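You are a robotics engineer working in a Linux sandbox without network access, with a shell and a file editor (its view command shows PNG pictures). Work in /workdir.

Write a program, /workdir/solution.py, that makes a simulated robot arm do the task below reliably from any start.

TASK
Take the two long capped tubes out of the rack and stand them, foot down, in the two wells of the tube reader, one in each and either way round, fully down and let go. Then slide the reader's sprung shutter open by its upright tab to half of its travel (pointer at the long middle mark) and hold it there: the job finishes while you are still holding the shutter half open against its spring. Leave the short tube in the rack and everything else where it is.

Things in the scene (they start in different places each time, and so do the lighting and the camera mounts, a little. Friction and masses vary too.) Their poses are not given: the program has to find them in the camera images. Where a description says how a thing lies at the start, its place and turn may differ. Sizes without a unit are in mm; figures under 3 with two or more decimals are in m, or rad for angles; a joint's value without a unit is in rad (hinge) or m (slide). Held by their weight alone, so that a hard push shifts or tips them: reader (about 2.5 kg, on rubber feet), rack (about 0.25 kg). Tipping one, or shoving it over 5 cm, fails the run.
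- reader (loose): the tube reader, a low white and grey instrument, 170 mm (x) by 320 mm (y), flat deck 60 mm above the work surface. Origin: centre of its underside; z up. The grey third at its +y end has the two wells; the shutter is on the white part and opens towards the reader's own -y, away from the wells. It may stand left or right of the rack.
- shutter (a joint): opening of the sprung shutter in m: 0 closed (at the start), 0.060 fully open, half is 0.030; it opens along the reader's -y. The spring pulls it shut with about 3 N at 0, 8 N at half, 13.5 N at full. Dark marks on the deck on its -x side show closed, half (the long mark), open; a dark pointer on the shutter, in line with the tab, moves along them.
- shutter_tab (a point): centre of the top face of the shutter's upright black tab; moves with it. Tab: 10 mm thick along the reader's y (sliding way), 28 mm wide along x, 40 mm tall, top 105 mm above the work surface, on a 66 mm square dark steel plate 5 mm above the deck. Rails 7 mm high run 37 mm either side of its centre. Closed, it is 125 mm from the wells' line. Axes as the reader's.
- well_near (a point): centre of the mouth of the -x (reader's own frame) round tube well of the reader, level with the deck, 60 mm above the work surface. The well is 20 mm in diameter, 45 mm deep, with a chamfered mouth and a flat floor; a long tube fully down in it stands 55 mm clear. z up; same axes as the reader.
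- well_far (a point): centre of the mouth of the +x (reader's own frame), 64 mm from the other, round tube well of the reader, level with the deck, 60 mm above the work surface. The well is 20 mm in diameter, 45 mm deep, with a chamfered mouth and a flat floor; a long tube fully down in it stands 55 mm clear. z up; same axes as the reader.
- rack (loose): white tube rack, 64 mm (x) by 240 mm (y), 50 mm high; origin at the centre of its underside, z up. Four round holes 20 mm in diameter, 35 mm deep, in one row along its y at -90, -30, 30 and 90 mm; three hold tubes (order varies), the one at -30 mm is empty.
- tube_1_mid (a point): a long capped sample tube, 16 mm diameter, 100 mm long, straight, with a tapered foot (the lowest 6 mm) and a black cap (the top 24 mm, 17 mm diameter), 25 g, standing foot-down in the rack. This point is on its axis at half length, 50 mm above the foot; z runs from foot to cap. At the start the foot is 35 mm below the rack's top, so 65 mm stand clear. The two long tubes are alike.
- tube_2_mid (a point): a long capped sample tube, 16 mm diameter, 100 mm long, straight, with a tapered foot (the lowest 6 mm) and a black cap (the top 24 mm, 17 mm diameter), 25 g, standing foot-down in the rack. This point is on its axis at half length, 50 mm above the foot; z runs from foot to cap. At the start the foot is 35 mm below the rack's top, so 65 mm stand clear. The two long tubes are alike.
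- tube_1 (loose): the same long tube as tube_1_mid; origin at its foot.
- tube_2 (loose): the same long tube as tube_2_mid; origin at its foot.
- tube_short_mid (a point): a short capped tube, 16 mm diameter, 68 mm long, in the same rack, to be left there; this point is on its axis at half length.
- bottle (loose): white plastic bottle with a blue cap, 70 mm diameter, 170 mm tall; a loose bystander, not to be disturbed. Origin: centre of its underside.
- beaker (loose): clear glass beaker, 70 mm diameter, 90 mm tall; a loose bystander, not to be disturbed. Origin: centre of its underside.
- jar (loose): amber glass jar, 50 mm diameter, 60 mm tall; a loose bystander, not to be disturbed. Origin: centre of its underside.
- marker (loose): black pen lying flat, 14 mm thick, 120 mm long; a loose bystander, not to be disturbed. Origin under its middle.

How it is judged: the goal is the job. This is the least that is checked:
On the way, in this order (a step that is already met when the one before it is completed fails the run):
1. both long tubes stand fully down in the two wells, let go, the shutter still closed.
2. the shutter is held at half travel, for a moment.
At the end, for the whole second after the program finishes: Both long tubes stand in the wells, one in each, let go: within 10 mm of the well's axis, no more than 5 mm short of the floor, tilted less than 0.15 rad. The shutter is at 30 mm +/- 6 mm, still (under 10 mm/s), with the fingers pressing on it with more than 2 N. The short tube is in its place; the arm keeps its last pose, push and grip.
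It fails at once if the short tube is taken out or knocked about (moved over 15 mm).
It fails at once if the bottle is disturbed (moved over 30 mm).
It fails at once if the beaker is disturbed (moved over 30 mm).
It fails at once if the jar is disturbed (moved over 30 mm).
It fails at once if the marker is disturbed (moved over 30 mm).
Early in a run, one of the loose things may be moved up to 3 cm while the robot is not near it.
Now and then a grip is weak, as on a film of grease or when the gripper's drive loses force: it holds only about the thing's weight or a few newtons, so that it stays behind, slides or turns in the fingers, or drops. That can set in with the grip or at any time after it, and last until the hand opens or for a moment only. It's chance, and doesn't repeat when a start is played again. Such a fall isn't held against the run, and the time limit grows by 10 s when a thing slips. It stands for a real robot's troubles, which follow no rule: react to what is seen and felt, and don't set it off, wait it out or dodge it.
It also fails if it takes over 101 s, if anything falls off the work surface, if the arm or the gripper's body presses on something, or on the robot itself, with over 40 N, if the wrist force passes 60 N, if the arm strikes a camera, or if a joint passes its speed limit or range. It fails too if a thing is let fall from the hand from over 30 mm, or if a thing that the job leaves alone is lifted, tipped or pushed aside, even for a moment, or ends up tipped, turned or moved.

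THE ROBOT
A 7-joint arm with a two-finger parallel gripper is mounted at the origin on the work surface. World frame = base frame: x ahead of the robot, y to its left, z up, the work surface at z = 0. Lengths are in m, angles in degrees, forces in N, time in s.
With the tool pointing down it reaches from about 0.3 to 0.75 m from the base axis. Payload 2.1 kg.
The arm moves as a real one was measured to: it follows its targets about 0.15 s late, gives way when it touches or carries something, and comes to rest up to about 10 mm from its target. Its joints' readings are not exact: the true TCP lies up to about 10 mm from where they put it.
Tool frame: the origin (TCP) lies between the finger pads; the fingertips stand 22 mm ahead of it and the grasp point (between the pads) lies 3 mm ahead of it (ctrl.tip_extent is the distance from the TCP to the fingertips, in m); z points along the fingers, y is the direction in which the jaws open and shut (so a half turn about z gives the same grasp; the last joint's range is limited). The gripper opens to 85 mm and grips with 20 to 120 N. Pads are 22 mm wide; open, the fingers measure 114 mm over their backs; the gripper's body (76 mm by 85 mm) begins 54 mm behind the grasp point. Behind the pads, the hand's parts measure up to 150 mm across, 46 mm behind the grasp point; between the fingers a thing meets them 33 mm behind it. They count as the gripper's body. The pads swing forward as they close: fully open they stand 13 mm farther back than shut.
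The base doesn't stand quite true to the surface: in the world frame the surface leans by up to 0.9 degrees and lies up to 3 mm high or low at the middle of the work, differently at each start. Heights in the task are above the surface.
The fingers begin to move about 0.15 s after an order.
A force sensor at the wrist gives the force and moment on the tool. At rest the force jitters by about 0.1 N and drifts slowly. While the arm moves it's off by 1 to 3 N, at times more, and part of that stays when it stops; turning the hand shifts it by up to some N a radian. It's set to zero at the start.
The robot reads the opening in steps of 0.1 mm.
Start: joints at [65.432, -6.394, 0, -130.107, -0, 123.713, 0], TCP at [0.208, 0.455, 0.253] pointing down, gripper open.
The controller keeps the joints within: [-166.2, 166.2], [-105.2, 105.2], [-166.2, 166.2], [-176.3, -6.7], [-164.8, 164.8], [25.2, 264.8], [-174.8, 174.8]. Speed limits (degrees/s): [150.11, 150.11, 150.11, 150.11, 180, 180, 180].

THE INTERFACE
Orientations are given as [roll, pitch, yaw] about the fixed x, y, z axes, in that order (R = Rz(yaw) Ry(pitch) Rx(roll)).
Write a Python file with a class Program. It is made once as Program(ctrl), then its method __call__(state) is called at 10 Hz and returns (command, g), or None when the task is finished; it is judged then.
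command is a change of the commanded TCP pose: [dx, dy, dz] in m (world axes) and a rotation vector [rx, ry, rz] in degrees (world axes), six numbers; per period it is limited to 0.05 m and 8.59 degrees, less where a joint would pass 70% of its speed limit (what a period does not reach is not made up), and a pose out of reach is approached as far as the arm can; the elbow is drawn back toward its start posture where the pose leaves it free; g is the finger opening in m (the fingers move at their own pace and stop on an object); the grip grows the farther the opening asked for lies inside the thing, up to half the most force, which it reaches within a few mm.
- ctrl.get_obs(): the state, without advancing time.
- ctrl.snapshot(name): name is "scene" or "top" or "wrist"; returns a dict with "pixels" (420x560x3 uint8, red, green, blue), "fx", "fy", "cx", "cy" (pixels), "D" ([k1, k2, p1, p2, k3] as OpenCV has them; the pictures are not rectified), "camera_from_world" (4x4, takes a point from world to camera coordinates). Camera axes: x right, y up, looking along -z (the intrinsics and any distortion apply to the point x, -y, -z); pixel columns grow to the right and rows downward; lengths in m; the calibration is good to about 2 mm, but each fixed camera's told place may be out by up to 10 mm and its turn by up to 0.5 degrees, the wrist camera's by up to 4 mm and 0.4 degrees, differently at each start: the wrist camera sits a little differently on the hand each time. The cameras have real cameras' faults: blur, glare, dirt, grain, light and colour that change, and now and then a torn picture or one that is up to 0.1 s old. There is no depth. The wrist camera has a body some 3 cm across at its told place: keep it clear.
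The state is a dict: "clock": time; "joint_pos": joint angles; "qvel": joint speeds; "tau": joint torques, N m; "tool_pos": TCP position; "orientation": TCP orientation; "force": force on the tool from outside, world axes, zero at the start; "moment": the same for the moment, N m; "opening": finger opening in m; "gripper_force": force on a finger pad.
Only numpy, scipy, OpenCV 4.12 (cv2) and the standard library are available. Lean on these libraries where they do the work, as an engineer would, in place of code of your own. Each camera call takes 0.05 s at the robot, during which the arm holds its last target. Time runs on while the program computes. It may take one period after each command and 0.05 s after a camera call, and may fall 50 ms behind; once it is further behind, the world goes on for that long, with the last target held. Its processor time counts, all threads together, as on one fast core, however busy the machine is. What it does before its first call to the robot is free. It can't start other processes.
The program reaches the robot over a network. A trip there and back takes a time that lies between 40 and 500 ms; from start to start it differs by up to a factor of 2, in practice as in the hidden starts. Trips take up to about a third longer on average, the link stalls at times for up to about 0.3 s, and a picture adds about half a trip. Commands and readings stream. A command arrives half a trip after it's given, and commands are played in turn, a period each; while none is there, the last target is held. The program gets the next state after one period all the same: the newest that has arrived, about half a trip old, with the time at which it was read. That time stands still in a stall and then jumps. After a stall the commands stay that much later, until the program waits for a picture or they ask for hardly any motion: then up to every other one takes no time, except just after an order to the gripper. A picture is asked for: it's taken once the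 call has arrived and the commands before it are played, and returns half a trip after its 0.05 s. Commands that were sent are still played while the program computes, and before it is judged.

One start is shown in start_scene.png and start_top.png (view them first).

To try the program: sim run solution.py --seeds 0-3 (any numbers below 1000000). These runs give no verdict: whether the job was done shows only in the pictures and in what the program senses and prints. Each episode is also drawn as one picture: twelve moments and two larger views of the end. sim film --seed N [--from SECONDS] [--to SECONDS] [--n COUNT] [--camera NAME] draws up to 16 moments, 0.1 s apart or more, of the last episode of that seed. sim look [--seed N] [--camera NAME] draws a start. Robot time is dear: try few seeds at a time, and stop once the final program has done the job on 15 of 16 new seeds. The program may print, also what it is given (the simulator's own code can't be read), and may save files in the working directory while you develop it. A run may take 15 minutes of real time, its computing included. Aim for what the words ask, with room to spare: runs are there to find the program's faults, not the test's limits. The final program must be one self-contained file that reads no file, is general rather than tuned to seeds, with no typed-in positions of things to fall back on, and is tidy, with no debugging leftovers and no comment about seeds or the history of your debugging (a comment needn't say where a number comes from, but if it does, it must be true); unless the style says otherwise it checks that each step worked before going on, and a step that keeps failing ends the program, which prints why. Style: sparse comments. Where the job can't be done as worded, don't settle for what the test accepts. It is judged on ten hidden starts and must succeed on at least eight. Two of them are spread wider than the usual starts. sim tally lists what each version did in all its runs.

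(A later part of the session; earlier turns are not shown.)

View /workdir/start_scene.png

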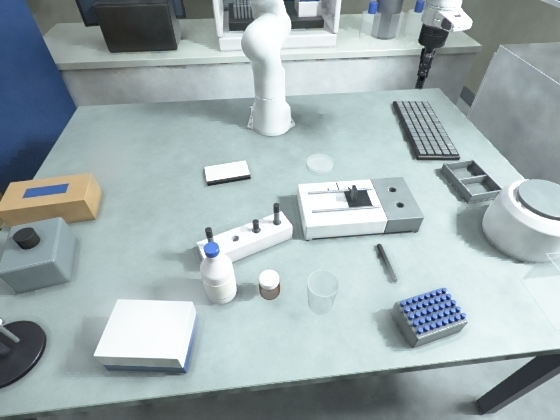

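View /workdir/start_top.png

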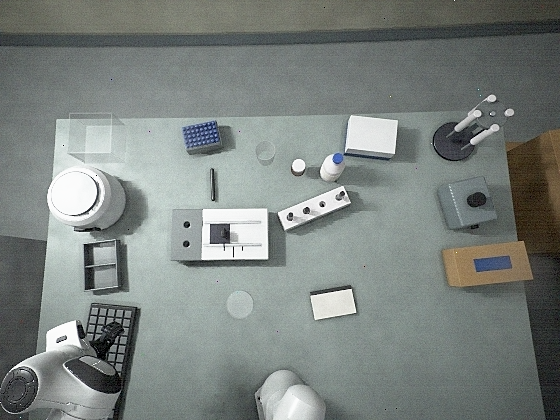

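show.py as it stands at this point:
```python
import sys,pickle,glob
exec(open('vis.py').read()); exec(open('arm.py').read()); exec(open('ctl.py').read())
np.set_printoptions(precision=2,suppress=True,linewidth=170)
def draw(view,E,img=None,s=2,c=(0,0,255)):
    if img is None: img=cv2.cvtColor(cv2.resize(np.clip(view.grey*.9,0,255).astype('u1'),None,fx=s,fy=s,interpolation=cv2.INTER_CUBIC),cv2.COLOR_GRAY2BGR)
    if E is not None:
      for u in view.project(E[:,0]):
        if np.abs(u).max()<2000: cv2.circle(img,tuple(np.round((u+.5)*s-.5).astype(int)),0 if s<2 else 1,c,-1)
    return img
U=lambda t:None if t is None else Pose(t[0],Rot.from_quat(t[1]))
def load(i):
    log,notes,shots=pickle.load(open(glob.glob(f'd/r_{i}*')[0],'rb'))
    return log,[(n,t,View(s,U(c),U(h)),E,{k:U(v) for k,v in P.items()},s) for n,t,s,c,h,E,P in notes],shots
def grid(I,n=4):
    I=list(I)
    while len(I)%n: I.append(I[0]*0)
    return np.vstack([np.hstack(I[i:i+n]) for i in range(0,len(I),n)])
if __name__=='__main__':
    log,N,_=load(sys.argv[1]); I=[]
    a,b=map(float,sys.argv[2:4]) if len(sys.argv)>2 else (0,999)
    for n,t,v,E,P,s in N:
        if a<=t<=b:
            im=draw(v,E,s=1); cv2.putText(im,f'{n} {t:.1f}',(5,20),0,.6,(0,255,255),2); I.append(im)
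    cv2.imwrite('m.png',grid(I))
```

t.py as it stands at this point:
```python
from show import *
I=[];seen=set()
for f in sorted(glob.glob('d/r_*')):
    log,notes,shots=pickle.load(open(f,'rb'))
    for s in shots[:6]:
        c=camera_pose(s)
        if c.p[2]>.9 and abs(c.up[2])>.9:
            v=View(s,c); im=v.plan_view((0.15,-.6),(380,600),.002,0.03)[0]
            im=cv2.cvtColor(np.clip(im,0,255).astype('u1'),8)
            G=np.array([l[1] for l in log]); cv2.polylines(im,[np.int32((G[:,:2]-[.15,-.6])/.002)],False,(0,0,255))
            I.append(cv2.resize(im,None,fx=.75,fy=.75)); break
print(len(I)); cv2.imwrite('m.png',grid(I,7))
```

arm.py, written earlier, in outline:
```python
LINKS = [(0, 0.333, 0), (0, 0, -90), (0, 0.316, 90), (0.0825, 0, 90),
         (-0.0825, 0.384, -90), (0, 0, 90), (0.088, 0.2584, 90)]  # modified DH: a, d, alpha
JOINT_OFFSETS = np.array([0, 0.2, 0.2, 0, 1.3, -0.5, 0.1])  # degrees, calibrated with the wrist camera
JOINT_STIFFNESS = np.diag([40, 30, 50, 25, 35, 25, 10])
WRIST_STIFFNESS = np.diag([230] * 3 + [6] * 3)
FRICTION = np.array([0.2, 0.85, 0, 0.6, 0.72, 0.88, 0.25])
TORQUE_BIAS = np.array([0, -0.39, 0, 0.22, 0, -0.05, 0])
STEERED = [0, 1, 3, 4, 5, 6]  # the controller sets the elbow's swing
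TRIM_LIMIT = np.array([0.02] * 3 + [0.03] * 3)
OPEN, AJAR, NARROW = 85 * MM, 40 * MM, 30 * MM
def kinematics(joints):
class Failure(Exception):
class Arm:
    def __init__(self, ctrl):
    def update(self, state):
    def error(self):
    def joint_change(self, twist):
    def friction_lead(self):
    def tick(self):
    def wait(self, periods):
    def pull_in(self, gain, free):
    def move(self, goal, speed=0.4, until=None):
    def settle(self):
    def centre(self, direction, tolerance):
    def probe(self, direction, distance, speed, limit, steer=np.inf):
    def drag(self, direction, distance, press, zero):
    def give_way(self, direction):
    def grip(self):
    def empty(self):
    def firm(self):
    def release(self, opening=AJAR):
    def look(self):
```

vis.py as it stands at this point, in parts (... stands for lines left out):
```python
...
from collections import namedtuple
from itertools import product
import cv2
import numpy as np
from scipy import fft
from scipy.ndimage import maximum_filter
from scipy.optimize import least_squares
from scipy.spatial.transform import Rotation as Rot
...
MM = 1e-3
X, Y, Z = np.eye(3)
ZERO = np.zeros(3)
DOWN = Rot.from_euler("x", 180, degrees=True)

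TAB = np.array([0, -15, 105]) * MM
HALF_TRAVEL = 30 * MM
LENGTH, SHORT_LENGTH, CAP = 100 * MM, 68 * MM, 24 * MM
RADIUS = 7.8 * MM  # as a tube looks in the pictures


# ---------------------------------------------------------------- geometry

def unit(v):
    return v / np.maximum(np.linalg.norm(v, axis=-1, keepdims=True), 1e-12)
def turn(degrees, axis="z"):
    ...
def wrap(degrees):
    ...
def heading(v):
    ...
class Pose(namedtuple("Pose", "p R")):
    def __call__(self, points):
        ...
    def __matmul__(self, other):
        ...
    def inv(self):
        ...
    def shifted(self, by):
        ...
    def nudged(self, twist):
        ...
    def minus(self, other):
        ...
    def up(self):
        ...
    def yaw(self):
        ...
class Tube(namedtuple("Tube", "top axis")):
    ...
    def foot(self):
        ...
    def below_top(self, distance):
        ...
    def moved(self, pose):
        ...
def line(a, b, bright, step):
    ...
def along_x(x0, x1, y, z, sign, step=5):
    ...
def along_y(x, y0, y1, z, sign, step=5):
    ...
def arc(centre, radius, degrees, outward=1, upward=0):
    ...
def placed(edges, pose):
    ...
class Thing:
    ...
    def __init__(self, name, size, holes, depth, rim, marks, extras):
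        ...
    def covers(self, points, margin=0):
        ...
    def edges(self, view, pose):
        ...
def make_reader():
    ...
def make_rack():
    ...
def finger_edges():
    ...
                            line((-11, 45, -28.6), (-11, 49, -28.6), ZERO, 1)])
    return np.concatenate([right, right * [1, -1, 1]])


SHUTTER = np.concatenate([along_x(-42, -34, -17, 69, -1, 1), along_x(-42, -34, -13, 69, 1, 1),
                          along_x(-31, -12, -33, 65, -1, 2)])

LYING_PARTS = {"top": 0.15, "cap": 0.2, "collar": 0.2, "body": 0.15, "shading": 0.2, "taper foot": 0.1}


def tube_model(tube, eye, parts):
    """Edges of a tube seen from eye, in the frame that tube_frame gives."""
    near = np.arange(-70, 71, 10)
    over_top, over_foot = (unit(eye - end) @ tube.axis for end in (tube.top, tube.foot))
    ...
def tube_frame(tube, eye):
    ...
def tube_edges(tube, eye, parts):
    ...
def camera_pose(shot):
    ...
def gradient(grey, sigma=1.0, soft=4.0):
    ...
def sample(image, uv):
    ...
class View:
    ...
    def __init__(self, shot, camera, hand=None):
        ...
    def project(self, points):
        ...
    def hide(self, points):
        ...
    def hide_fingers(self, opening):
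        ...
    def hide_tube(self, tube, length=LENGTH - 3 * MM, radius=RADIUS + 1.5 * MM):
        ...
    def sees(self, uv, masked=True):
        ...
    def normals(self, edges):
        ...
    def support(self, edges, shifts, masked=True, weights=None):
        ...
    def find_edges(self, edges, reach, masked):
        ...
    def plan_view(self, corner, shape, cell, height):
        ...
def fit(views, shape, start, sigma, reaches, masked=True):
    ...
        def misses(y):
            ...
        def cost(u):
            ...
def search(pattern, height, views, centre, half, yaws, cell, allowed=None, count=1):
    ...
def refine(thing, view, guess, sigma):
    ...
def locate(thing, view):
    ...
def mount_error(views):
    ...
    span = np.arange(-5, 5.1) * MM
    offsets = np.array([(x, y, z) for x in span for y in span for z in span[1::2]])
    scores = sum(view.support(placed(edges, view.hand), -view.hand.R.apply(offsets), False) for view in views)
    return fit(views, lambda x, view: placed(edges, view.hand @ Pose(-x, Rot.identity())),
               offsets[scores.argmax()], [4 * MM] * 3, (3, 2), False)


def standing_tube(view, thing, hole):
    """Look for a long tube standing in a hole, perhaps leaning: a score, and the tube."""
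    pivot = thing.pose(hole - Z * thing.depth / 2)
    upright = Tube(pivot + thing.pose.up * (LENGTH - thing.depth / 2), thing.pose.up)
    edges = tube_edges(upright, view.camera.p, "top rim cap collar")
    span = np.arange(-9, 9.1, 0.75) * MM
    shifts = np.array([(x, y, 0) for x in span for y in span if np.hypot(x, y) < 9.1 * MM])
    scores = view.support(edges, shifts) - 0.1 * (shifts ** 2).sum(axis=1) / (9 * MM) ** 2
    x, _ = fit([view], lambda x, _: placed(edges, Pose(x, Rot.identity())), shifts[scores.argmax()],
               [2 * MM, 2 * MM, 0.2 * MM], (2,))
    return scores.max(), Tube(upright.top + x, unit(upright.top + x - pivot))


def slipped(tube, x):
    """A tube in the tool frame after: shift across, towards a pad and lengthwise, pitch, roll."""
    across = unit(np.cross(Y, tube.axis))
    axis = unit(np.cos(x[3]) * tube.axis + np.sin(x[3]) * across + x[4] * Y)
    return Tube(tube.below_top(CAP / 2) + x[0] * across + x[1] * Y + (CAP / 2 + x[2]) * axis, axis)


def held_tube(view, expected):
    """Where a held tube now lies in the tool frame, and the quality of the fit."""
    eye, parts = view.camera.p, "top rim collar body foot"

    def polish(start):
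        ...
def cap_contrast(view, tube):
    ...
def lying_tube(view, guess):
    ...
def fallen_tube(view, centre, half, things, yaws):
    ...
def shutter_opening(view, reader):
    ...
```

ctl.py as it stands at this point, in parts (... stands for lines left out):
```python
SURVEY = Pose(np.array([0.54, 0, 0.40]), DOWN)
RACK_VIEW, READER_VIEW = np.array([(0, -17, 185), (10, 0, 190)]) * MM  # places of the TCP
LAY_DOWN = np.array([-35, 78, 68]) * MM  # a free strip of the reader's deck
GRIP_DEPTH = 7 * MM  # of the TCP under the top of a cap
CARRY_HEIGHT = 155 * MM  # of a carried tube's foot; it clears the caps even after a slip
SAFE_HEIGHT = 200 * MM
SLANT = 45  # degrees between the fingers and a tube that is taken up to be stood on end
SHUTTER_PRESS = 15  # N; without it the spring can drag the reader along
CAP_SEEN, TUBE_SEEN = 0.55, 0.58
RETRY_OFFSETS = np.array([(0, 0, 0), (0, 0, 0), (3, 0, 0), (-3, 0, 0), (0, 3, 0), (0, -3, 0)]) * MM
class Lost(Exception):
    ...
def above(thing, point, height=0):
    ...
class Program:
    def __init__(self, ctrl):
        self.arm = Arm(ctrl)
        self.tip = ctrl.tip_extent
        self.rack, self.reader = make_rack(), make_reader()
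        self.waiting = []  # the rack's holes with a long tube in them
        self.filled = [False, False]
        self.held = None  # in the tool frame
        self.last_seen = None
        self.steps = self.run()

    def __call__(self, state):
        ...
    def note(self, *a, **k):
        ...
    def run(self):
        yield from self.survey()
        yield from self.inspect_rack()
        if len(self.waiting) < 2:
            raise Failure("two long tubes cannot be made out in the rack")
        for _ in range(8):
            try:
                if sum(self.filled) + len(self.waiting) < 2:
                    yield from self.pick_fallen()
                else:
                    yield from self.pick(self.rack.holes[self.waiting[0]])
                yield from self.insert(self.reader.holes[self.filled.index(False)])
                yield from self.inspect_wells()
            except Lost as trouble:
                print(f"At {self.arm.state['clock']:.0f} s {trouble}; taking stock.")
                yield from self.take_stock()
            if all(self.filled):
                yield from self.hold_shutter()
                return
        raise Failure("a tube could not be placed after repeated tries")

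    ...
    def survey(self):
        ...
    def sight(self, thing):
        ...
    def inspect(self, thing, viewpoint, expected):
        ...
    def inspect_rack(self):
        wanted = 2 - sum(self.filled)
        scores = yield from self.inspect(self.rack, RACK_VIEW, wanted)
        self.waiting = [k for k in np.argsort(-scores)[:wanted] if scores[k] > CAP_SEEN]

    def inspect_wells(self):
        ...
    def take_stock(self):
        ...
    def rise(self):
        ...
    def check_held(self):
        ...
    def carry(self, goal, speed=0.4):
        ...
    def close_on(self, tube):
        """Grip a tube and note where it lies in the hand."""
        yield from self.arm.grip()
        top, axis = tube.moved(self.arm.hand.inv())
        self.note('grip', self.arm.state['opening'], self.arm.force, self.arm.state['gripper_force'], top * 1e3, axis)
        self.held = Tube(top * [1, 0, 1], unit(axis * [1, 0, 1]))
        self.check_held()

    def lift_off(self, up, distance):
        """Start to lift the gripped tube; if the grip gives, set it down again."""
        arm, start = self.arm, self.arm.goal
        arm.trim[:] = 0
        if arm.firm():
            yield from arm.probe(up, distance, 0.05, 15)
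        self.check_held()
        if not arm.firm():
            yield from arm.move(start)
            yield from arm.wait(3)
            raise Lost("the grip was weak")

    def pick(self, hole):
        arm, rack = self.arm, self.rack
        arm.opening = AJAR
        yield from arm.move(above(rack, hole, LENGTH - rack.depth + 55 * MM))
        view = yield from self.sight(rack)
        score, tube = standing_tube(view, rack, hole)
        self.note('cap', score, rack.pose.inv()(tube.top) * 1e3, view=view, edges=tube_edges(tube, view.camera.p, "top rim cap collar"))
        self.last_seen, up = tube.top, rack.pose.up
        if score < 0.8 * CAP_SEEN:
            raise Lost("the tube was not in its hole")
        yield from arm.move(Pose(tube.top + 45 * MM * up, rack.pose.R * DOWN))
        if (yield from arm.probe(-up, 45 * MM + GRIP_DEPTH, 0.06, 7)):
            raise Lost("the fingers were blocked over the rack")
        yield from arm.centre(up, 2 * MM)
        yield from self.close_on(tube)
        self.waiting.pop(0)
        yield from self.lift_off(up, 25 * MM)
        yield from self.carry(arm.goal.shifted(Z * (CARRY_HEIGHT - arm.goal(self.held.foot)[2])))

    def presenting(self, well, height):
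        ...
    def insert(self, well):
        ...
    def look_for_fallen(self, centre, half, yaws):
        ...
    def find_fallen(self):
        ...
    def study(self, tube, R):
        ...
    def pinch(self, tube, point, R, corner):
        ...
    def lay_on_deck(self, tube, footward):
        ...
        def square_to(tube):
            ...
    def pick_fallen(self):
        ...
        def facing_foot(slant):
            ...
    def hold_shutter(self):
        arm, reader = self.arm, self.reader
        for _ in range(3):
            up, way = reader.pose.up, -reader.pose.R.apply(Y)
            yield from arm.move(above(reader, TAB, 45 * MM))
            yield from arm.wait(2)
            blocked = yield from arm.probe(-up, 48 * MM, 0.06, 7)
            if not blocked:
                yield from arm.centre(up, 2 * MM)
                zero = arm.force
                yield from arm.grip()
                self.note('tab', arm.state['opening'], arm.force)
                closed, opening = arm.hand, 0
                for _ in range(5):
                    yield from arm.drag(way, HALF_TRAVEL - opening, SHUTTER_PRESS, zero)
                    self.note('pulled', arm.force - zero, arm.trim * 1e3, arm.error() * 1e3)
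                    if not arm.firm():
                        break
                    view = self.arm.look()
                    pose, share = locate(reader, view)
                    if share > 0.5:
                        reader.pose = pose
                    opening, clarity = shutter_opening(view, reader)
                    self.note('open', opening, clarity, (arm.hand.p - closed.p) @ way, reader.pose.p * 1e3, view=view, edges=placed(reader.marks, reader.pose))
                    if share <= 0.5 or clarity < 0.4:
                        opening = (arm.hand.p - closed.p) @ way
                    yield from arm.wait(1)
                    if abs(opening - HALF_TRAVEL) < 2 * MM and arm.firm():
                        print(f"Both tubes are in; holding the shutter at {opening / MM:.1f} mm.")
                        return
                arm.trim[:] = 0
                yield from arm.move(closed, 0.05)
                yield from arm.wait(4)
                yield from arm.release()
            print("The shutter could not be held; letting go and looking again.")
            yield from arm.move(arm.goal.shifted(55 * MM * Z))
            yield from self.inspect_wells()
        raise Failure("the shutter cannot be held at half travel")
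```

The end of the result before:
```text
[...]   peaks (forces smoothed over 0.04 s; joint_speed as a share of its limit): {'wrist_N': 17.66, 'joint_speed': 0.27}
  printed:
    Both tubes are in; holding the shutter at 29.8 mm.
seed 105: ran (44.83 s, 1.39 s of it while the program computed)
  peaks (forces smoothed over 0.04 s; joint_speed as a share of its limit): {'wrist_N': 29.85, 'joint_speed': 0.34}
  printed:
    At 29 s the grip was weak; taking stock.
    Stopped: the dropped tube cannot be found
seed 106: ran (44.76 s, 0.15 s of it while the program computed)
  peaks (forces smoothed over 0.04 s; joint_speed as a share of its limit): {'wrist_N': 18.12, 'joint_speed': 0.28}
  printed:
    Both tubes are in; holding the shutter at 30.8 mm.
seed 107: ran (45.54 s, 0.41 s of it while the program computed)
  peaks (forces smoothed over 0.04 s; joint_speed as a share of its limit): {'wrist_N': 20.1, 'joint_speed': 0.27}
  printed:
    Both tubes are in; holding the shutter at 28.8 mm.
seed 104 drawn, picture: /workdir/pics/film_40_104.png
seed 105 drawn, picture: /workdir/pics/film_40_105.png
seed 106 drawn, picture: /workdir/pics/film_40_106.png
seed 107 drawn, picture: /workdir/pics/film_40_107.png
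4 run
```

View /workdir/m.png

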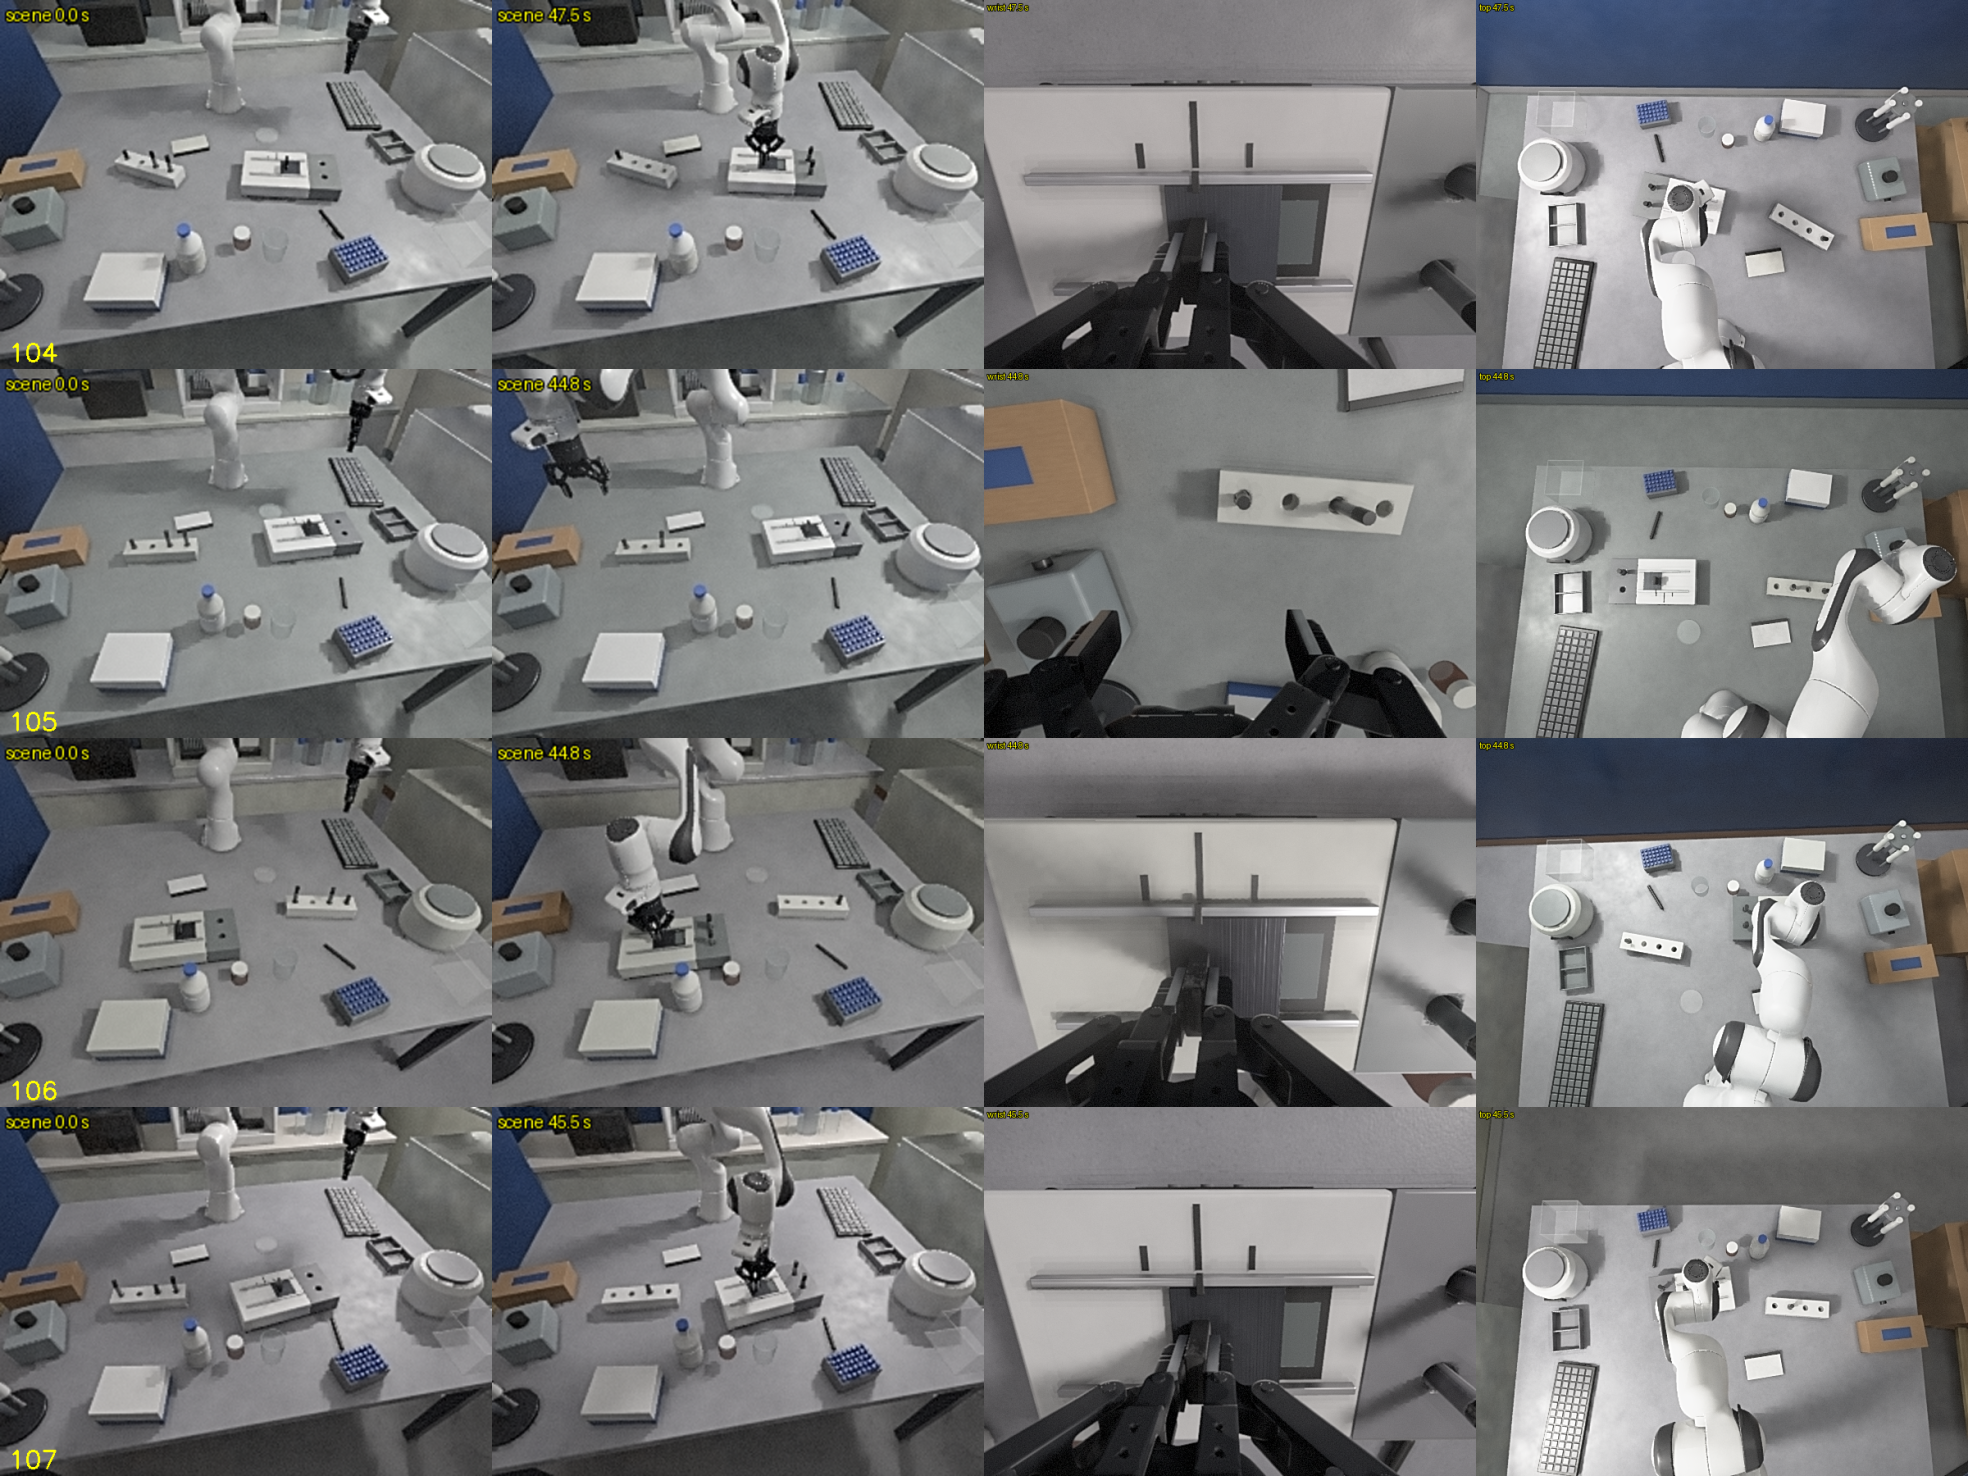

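```bash
cd /workdir && sim film --seed 105 --from 26.5 --to 34 --n 16 --camera wrist
```

```text
picture: /workdir/pics/part_0_105.png
```

View /workdir/pics/part_0_105.png

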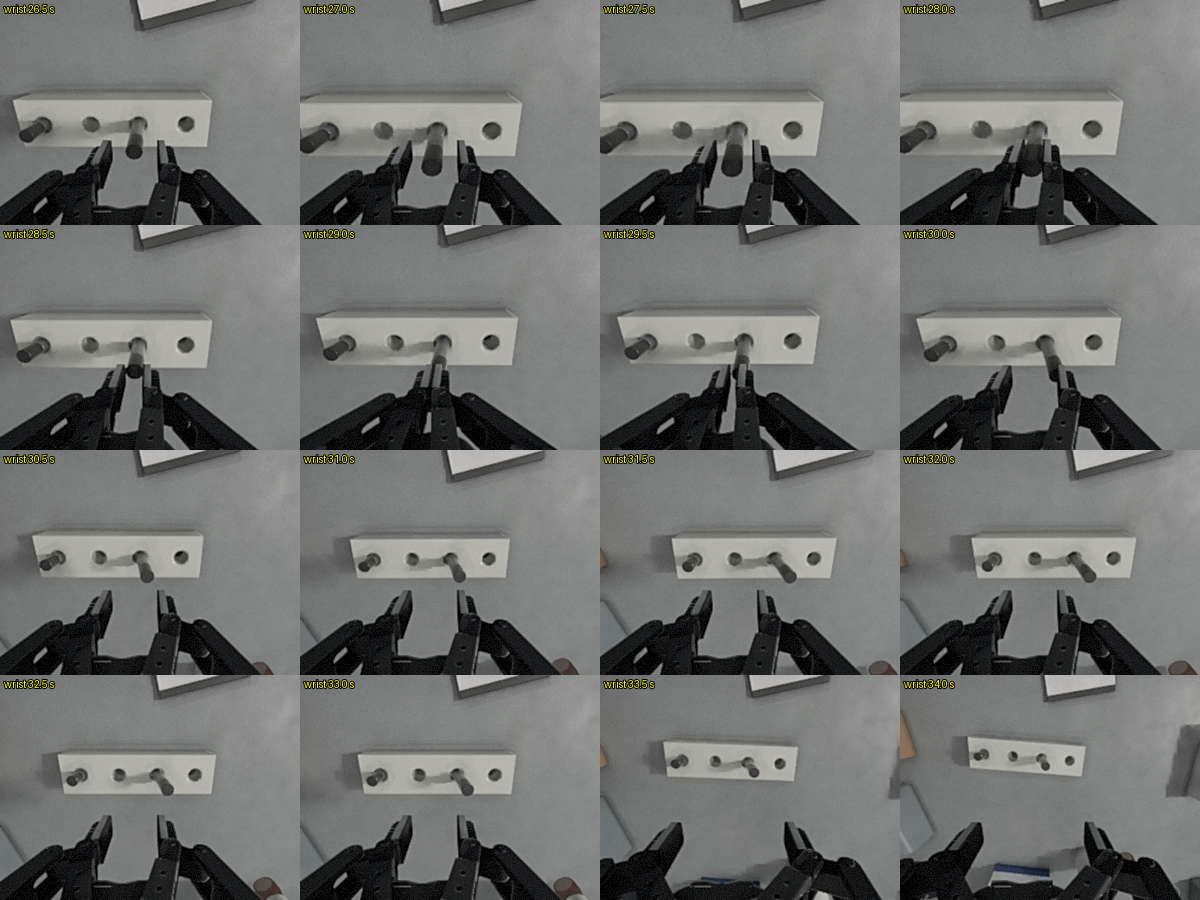

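```bash
cd /workdir && python3 - <<'E' &&
s=open('vis.py').read()
a=s.index('def standing_tube'); b=s.index('def slipped')
s=s[:a]+'''def standing_tube(view, thing, hole):
    """Look for a long tube standing in a hole, perhaps leaning: a score, and the tube."""
    pivot, reach = thing.pose(hole - Z * thing.depth / 2), LENGTH - thing.depth / 2
    model = tube_model(Tube(pivot + reach * Z, Z), view.camera.p, "top rim cap collar")
    span = np.arange(-3, 3.1, 0.75) * MM
    shifts = np.array([(x, y, 0) for x in span for y in span])
    best = (-np.inf, None, None)
    for lean in LEANS:
        axis = unit(reach * thing.pose.up + lean)
        edges = placed(model, tube_frame(Tube(pivot + reach * axis, axis), view.camera.p))
        scores = view.support(edges, shifts) - 0.1 * np.linalg.norm(lean + shifts, axis=1) / (14 * MM)
        if scores.max() > best[0]:
            best = (scores.max(), pivot + reach * axis, edges, shifts[scores.argmax()])
    score, top, edges, shift = best
    x, _ = fit([view], lambda x, _: placed(edges, Pose(x, Rot.identity())), shift, [2 * MM, 2 * MM, 0.2 * MM], (2,))
    return score, Tube(top + x, unit(top + x - pivot))


'''.replace("(-np.inf, None, None)","(-np.inf,)")+s[b:]
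s=s.replace('''LYING_PARTS =''','''LEANS = [x * MM * X + y * MM * Y for x, y in product(range(-12, 13, 6), repeat=2) if np.hypot(x, y) < 14]
LYING_PARTS =''')
open('vis.py','w').write(s)
E
cat > t.py <<'E'
from show import *
import time
rack,reader=make_rack(),make_reader()
for f in sorted(glob.glob('d/r_*'))[3:]:
    log,N,_=load(f[4:-4])
    k=0
    for n,t,v,E,P,s in N:
        if n in('rack','reader'):
            st=min(log,key=lambda l:abs(l[0]['clock']-t))[0]
            if st['opening']<.03: continue
            v.hide_fingers(st['opening'])
            th=rack if n=='rack' else reader; th.pose=P[n]; th.pose=locate(th,v)[0]
            t0=time.process_time()
            r=[standing_tube(v,th,h) for h in th.holes]
            print(f[6:13],n,round(t),np.array([x[0] for x in r]),np.array([np.linalg.norm((th.pose.inv()(x[1].top)-h)[:2])*1e3 for x,h in zip(r,th.holes)]).round(),round(time.process_time()-t0,2))
E
python3 t.py
```

```text
8962.71 rack 6 [0.87 0.18 0.82 0.37] [ 1. 18.  1. 17.] 0.19
8962.71 rack 8 [0.87 0.09 0.85 0.23] [ 1. 11.  1. 14.] 0.14
8962.71 rack 14 [0.83 0.08 0.82 0.08] [ 1. 13.  2. 15.] 0.16
8962.71 rack 22 [0.79 0.12 0.83 0.13] [ 8.  8.  1. 15.] 0.15
8962.71 reader 39 [0.88 0.79] [ 1. 14.] 0.07
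8962.71 rack 41 [0.17 0.07 0.82 0.43] [11.  6. 11. 15.] 0.14
8962.71 rack 48 [0.17 0.08 0.86 0.45] [13.  2. 10. 15.] 0.14
8962.78 rack 6 [0.72 0.04 0.45 0.91] [ 1. 10. 13.  1.] 0.21
8962.78 rack 7 [0.   0.04 0.29 0.89] [ 0. 10.  7.  1.] 0.17
8962.78 reader 38 [0.87 0.83] [ 2. 13.] 0.13
8962.78 rack 40 [0.89 0.13 0.26 0.13] [ 1. 18. 15.  7.] 0.23
8962.78 reader 57 [0.89 0.82] [1. 0.] 0.11
8962.83 rack 5 [0.8  0.41 0.51 0.9 ] [ 1. 17. 16.  1.] 0.22
8962.83 rack 7 [0.   0.06 0.43 0.92] [ 0.  9. 17.  1.] 0.26
8962.83 reader 48 [0.88 0.8 ] [ 8. 11.] 0.13
8962.83 rack 50 [0.84 0.09 0.34 0.15] [11. 11. 16.  4.] 0.26
8962.83 rack 57 [0.86 0.13 0.28 0.  ] [12. 11. 18.  0.] 0.23
9437.90 rack 6 [0.24 0.22 0.89 0.6 ] [ 6. 18.  1.  1.] 0.25
9437.90 rack 7 [0.2  0.06 0.9  0.82] [ 8. 15.  0.  1.] 0.23
9437.90 reader 24 [0.88 0.83] [ 2. 13.] 0.12
9437.90 rack 26 [0.   0.05 0.05 0.88] [0. 6. 5. 0.] 0.21
9437.90 reader 42 [0.87 0.8 ] [2. 3.] 0.1
9667.55 rack 6 [0.88 0.24 0.85 0.37] [ 1. 18.  1. 17.] 0.18
9667.55 rack 8 [0.84 0.12 0.83 0.22] [ 1. 11.  1. 15.] 0.18
9667.55 reader 23 [0.87 0.82] [ 2. 13.] 0.09
9667.55 rack 25 [0.15 0.09 0.89 0.43] [12. 12.  1. 15.] 0.19
9667.55 reader 39 [0.86 0.75] [2. 1.] 0.09
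9667.57 rack 5 [0.93 0.45 0.48 0.91] [ 1. 18. 10.  1.] 0.21
9667.57 rack 7 [0.93 0.13 0.31 0.37] [ 1. 17. 15. 16.] 0.2
9667.57 rack 12 [0.92 0.13 0.28 0.26] [ 1. 10.  9.  1.] 0.22
9667.57 reader 25 [0.92 0.82] [ 2. 12.] 0.14
9667.57 rack 28 [0.   0.06 0.38 0.93] [ 0. 14. 17.  1.] 0.22
9667.57 reader 41 [0.92 0.77] [2. 2.] 0.11
9667.68 rack 6 [0.39 0.23 0.93 0.91] [17. 16.  1.  1.] 0.23
9667.68 rack 7 [0.19 0.05 0.92 0.9 ] [14.  8.  0.  1.] 0.23
9667.68 reader 22 [0.91 0.83] [ 1. 13.] 0.12
9667.68 rack 24 [0.   0.03 0.06 0.89] [0. 7. 9. 0.] 0.23
9667.68 reader 38 [0.9  0.83] [2. 1.] 0.11
9667.85 rack 6 [0.91 0.12 0.49 0.89] [ 1. 15. 12.  1.] 0.21
9667.85 rack 7 [0.9  0.12 0.27 0.29] [ 1. 17. 15.  1.] 0.21
9667.85 reader 21 [0.86 0.84] [ 2. 13.] 0.09
9667.85 rack 24 [0.   0.04 0.27 0.89] [ 0. 16.  7.  2.] 0.21
9667.85 reader 38 [0.9  0.77] [2. 2.] 0.12
0563.79 rack 6 [0.61 0.26 0.83 0.86] [17.  7.  1.  1.] 0.19
0563.79 rack 8 [0.   0.22 0.8  0.84] [0. 7. 1. 1.] 0.2
0563.79 reader 38 [0.04 0.34] [17. 16.] 0.1
0563.79 reader 49 [0.09 0.42] [17. 15.] 0.09
0563.79 reader 95 [0.85 0.49] [ 7. 17.] 0.09
0563.79 rack 98 [0.28 0.22 0.84 0.16] [ 7.  6.  1. 15.] 0.18
0563.84 rack 5 [0.91 0.16 0.88 0.52] [ 1. 16.  1. 17.] 0.21
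0563.84 rack 6 [0.92 0.13 0.92 0.19] [ 1.  9.  1. 14.] 0.22
0564.04 rack 5 [0.33 0.34 0.89 0.93] [ 5. 18.  0.  0.] 0.21
0564.04 rack 7 [0.   0.14 0.89 0.87] [0. 8. 2. 1.] 0.22
0564.04 rack 14 [0.37 0.34 0.91 0.86] [ 5. 17.  0. 10.] 0.22
0564.04 rack 16 [0.27 0.08 0.91 0.86] [ 7.  3.  1. 10.] 0.21
0564.04 reader 29 [0.92 0.37] [ 2. 18.] 0.11
0564.04 rack 31 [0.1  0.2  0.14 0.86] [ 9.  9. 14. 10.] 0.23
0564.04 reader 46 [0.91 0.91] [1. 0.] 0.09
0564.13 rack 6 [0.44 0.24 0.78 0.89] [ 5. 10.  1.  1.] 0.24
0564.13 rack 7 [0.   0.15 0.89 0.92] [0. 7. 1. 1.] 0.23
1327.40 rack 6 [0.44 0.24 0.78 0.88] [ 5. 16.  1.  1.] 0.22
1327.40 rack 7 [0.   0.15 0.89 0.93] [0. 8. 1. 1.] 0.2
1327.40 reader 22 [0.91 0.38] [ 2. 18.] 0.11
1327.40 rack 25 [0.27 0.14 0.9  0.16] [ 7.  4.  1. 17.] 0.2
1327.40 rack 31 [0.52 0.27 0.76 0.1 ] [15. 18.  3. 15.] 0.2
1327.40 rack 32 [0.25 0.19 0.9  0.15] [12.  5.  3. 13.] 0.2
1327.40 reader 41 [0.91 0.38] [ 2. 17.] 0.11
1327.41 rack 5 [0.9  0.16 0.88 0.5 ] [ 1. 16.  1. 17.] 0.21
1327.41 rack 6 [0.92 0.13 0.93 0.2 ] [ 1. 10.  1. 14.] 0.21
1327.41 reader 18 [0.91 0.49] [ 1. 17.] 0.1
1327.41 rack 21 [0.11 0.06 0.89 0.47] [13.  4.  2. 15.] 0.23
1523.74 rack 6 [0.84 0.19 0.43 0.88] [ 0. 17. 13.  2.] 0.22
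1523.74 rack 7 [0.   0.   0.5  0.86] [ 0. 11. 18.  1.] 0.23
1523.74 reader 61 [0.92 0.55] [ 2. 17.] 0.11
1523.74 rack 64 [0.87 0.08 0.26 0.09] [ 1.  8. 15.  6.] 0.21
1523.74 reader 78 [0.92 0.91] [2. 1.] 0.12
1523.74 rack 5 [0.38 0.17 0.92 0.93] [17. 11.  1.  0.] 0.2
1523.74 rack 7 [0.   0.08 0.9  0.89] [0. 8. 2. 1.] 0.1
1523.74 reader 21 [0.93 0.54] [ 1. 17.] 0.05
1523.74 rack 23 [0.32 0.1  0.92 0.22] [11. 16.  1. 13.] 0.1
1523.74 reader 73 [0.92 0.88] [1. 2.] 0.05
```

```bash
cd /workdir && python3 - <<'E' &&
s=open('vis.py').read()
def R(a,b):
    global s
    assert a in s,a
    s=s.replace(a,b)
R('''LEANS = [x * MM * X + y * MM * Y for x, y in product(range(-12, 13, 6), repeat=2) if np.hypot(x, y) < 14]
''','')
R('''    for lean in LEANS:
''','''    for lean in [ZERO, *arc(ZERO, 0.65 * limit, np.arange(0, 360, 40))[:, 0]]:
''')
R('''    model = tube_model(Tube(pivot + reach * Z''','''    limit = reach * HOLE_PLAY / (thing.depth - TAPER) + 2 * MM
    model = tube_model(Tube(pivot + reach * Z''')
R('''    span = np.arange(-3, 3.1, 0.75) * MM
''','''    span = np.arange(-4.5, 4.6, 0.75) * MM
''')
R('''        scores = view.support(edges, shifts) - 0.1 * np.linalg.norm(lean + shifts, axis=1) / (14 * MM)
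''','''        offset = np.linalg.norm(lean + shifts, axis=1) / limit
        scores = (view.support(edges, shifts) - 0.1 * offset) * (offset < 1)
''')
R("RADIUS = 7.8","TAPER, HOLE_PLAY = 6 * MM, 4 * MM\nRADIUS = 7.8")
open('vis.py','w').write(s)
s=open('ctl.py').read()
R('''        self.waiting = []  # the rack's holes with a long tube in them
''','''        self.homes = range(len(self.rack.holes))  # the rack's holes that may hold a long tube
        self.waiting = []  # those that do
''')
R('''in the rack")
''','''in the rack")
        self.homes = list(self.waiting)
''')
R('''        self.waiting = [k for k in np.argsort(-scores)[:wanted] if scores[k] > CAP_SEEN]''',
'''        self.waiting = [k for k in np.argsort(-scores) if k in self.homes and scores[k] > CAP_SEEN][:wanted]''')
a=s.index("    def lift_off"); b=s.index("    def pick(")
s=s[:a]+'''    def lift_off(self, up, distance):
        """Start to lift the gripped tube; if the grip gives, set it down again."""
        arm, start, width = self.arm, self.arm.hand.p, self.arm.state["opening"]
        arm.trim[:] = 0
        if arm.firm():
            yield from arm.probe(up, distance, 0.05, 15)
        self.check_held()
        if not arm.firm():
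            lifted = (arm.hand.p - start) @ up
            # Fingers that have closed further have already left the tube behind.
            if lifted > 3 * MM and arm.state["opening"] > width - 1 * MM:
                yield from arm.probe(-up, lifted, 0.025, 4)
            raise Lost("the grip was weak")

'''+s[b:]
R('''        yield from arm.centre(up, 2 * MM)
        yield from self.close_on(tube)''','''        sideways = rack.pose.R.apply(Y)
        lean = (tube.top - rack.pose(hole)) @ sideways
        if abs(lean) > 3 * MM:
            # The closing jaws are to stand the tube up, not to lever the rack aside.
            yield from arm.move(arm.goal.shifted(-lean * sideways))
            yield from arm.wait(3)
        yield from arm.centre(up, 2 * MM)
        yield from self.close_on(tube)''')
R("self.lift_off(up, 25 * MM)","self.lift_off(up, 18 * MM)")
open('ctl.py','w').write(s)
E
python3 t.py | awk '{print}' | cut -c1-90
```

```text
8962.71 rack 6 [0.87 0.17 0.82 0.29] [1. 9. 1. 5.] 0.18
8962.71 rack 8 [0.87 0.07 0.85 0.19] [ 1. 11.  1. 13.] 0.17
8962.71 rack 14 [0.83 0.07 0.82 0.05] [ 1.  7.  2. 14.] 0.17
8962.71 rack 22 [0.78 0.12 0.83 0.1 ] [ 8.  9.  1. 11.] 0.18
8962.71 reader 39 [0.87 0.38] [ 1. 11.] 0.09
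8962.71 rack 41 [0.16 0.08 0.83 0.32] [11.  6. 10. 13.] 0.18
8962.71 rack 48 [0.17 0.1  0.86 0.38] [12.  7. 10. 14.] 0.19
8962.78 rack 6 [0.72 0.03 0.37 0.91] [ 1.  9. 13.  1.] 0.09
8962.78 rack 7 [0.   0.04 0.27 0.89] [0. 7. 8. 1.] 0.09
8962.78 reader 38 [0.87 0.51] [ 2. 11.] 0.04
8962.78 rack 40 [0.89 0.08 0.18 0.13] [1. 9. 9. 5.] 0.08
8962.78 reader 57 [0.88 0.81] [1. 0.] 0.04
8962.83 rack 5 [0.8  0.08 0.4  0.9 ] [ 1. 13. 13.  1.] 0.07
8962.83 rack 7 [0.   0.07 0.36 0.92] [0. 9. 4. 1.] 0.08
8962.83 reader 48 [0.87 0.58] [ 8. 10.] 0.04
8962.83 rack 50 [0.84 0.08 0.26 0.16] [10. 10. 13.  5.] 0.08
8962.83 rack 57 [0.8  0.1  0.22 0.  ] [12. 10. 13.  0.] 0.08
9437.90 rack 6 [0.23 0.15 0.89 0.6 ] [6. 9. 1. 1.] 0.08
9437.90 rack 7 [0.2  0.01 0.9  0.82] [ 8. 13.  0.  1.] 0.08
9437.90 reader 24 [0.88 0.49] [ 2. 10.] 0.04
9437.90 rack 26 [0.   0.06 0.06 0.88] [0. 7. 4. 0.] 0.09
9437.90 reader 42 [0.87 0.79] [2. 3.] 0.04
9667.55 rack 6 [0.88 0.13 0.85 0.33] [1. 7. 1. 5.] 0.08
9667.55 rack 8 [0.84 0.1  0.83 0.15] [ 1. 10.  1. 14.] 0.08
9667.55 reader 23 [0.86 0.43] [ 2. 10.] 0.04
9667.55 rack 25 [0.16 0.1  0.88 0.37] [12.  9.  1. 13.] 0.08
9667.55 reader 39 [0.85 0.75] [2. 1.] 0.04
9667.57 rack 5 [0.93 0.26 0.47 0.9 ] [ 1. 13.  6.  1.] 0.08
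9667.57 rack 7 [0.93 0.1  0.26 0.34] [ 1. 10.  9.  3.] 0.08
9667.57 rack 12 [0.92 0.11 0.29 0.26] [ 1. 10.  9.  1.] 0.09
9667.57 reader 25 [0.92 0.54] [ 2. 11.] 0.05
9667.57 rack 28 [0.   0.05 0.34 0.93] [0. 9. 4. 1.] 0.09
9667.57 reader 41 [0.91 0.76] [2. 2.] 0.04
9667.68 rack 6 [0.27 0.1  0.93 0.91] [ 4. 10.  1.  1.] 0.08
9667.68 rack 7 [0.17 0.04 0.92 0.9 ] [12.  8.  0.  1.] 0.08
9667.68 reader 22 [0.91 0.58] [ 1. 11.] 0.04
9667.68 rack 24 [0.   0.04 0.06 0.89] [0. 7. 9. 0.] 0.15
9667.68 reader 38 [0.89 0.83] [2. 1.] 0.09
9667.85 rack 6 [0.91 0.04 0.41 0.89] [ 1.  8. 12.  1.] 0.08
9667.85 rack 7 [0.9  0.06 0.19 0.29] [1. 8. 9. 1.] 0.09
9667.85 reader 21 [0.86 0.52] [ 2. 11.] 0.04
9667.85 rack 24 [0.   0.03 0.26 0.89] [0. 7. 7. 2.] 0.07
9667.85 reader 38 [0.89 0.77] [2. 2.] 0.04
0563.79 rack 6 [0.48 0.29 0.83 0.86] [4. 7. 1. 1.] 0.08
0563.79 rack 8 [0.   0.23 0.8  0.84] [0. 7. 1. 1.] 0.07
0563.79 reader 38 [-0.   0.1] [10.  8.] 0.03
0563.79 reader 49 [-0.    0.16] [ 9. 10.] 0.04
0563.79 reader 95 [0.84 0.14] [7. 6.] 0.04
0563.79 rack 98 [0.29 0.23 0.84 0.12] [11.  6.  1. 11.] 0.08
0563.84 rack 5 [0.91 0.1  0.88 0.37] [ 1. 10.  1.  5.] 0.08
0563.84 rack 6 [0.92 0.12 0.92 0.17] [ 1. 10.  1. 13.] 0.08
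0564.04 rack 5 [0.32 0.16 0.89 0.93] [ 5. 14.  0.  0.] 0.16
0564.04 rack 7 [0.   0.14 0.89 0.87] [0. 7. 2. 1.] 0.15
0564.04 rack 14 [0.38 0.15 0.91 0.84] [ 5. 13.  0. 10.] 0.08
0564.04 rack 16 [0.27 0.09 0.91 0.83] [ 8.  3.  1. 10.] 0.08
0564.04 reader 29 [0.91 0.12] [2. 6.] 0.03
0564.04 rack 31 [0.1  0.2  0.11 0.84] [ 9. 10. 12. 10.] 0.07
0564.04 reader 46 [0.9  0.91] [1. 0.] 0.04
0564.13 rack 6 [0.44 0.24 0.78 0.89] [ 4. 11.  1.  1.] 0.08
0564.13 rack 7 [0.   0.16 0.89 0.92] [0. 7. 1. 1.] 0.08
1327.40 rack 6 [0.43 0.22 0.78 0.88] [ 5. 10.  1.  1.] 0.08
1327.40 rack 7 [0.   0.16 0.89 0.93] [0. 6. 1. 1.] 0.08
1327.40 reader 22 [0.9  0.17] [2. 7.] 0.04
1327.40 rack 25 [0.26 0.15 0.9  0.16] [ 8.  4.  1. 10.] 0.08
1327.40 rack 31 [0.43 0.23 0.76 0.09] [12.  9.  3. 13.] 0.08
1327.40 rack 32 [0.23 0.2  0.9  0.13] [ 7.  5.  3. 12.] 0.08
1327.40 reader 41 [0.9  0.15] [2. 8.] 0.04
1327.41 rack 5 [0.9  0.11 0.88 0.37] [ 1. 11.  1.  5.] 0.08
1327.41 rack 6 [0.92 0.12 0.93 0.16] [ 1. 10.  1. 13.] 0.08
1327.41 reader 18 [0.91 0.14] [1. 9.] 0.04
1327.41 rack 21 [0.11 0.08 0.89 0.41] [12.  4.  2. 13.] 0.08
1523.74 rack 6 [0.84 0.05 0.49 0.87] [ 0.  8. 12.  2.] 0.08
1523.74 rack 7 [0.   0.   0.28 0.86] [ 0. 11.  6.  1.] 0.08
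1523.74 reader 61 [0.91 0.18] [2. 8.] 0.04
1523.74 rack 64 [0.87 0.07 0.24 0.1 ] [1. 8. 6. 5.] 0.08
1523.74 reader 78 [0.92 0.91] [2. 1.] 0.04
1523.74 rack 5 [0.25 0.16 0.92 0.93] [5. 9. 1. 0.] 0.08
1523.74 rack 7 [0.   0.09 0.9  0.89] [0. 8. 2. 1.] 0.07
1523.74 reader 21 [0.93 0.15] [1. 9.] 0.04
1523.74 rack 23 [0.32 0.04 0.92 0.22] [13. 12.  1. 10.] 0.07
1523.74 reader 73 [0.92 0.88] [1. 2.] 0.04
```

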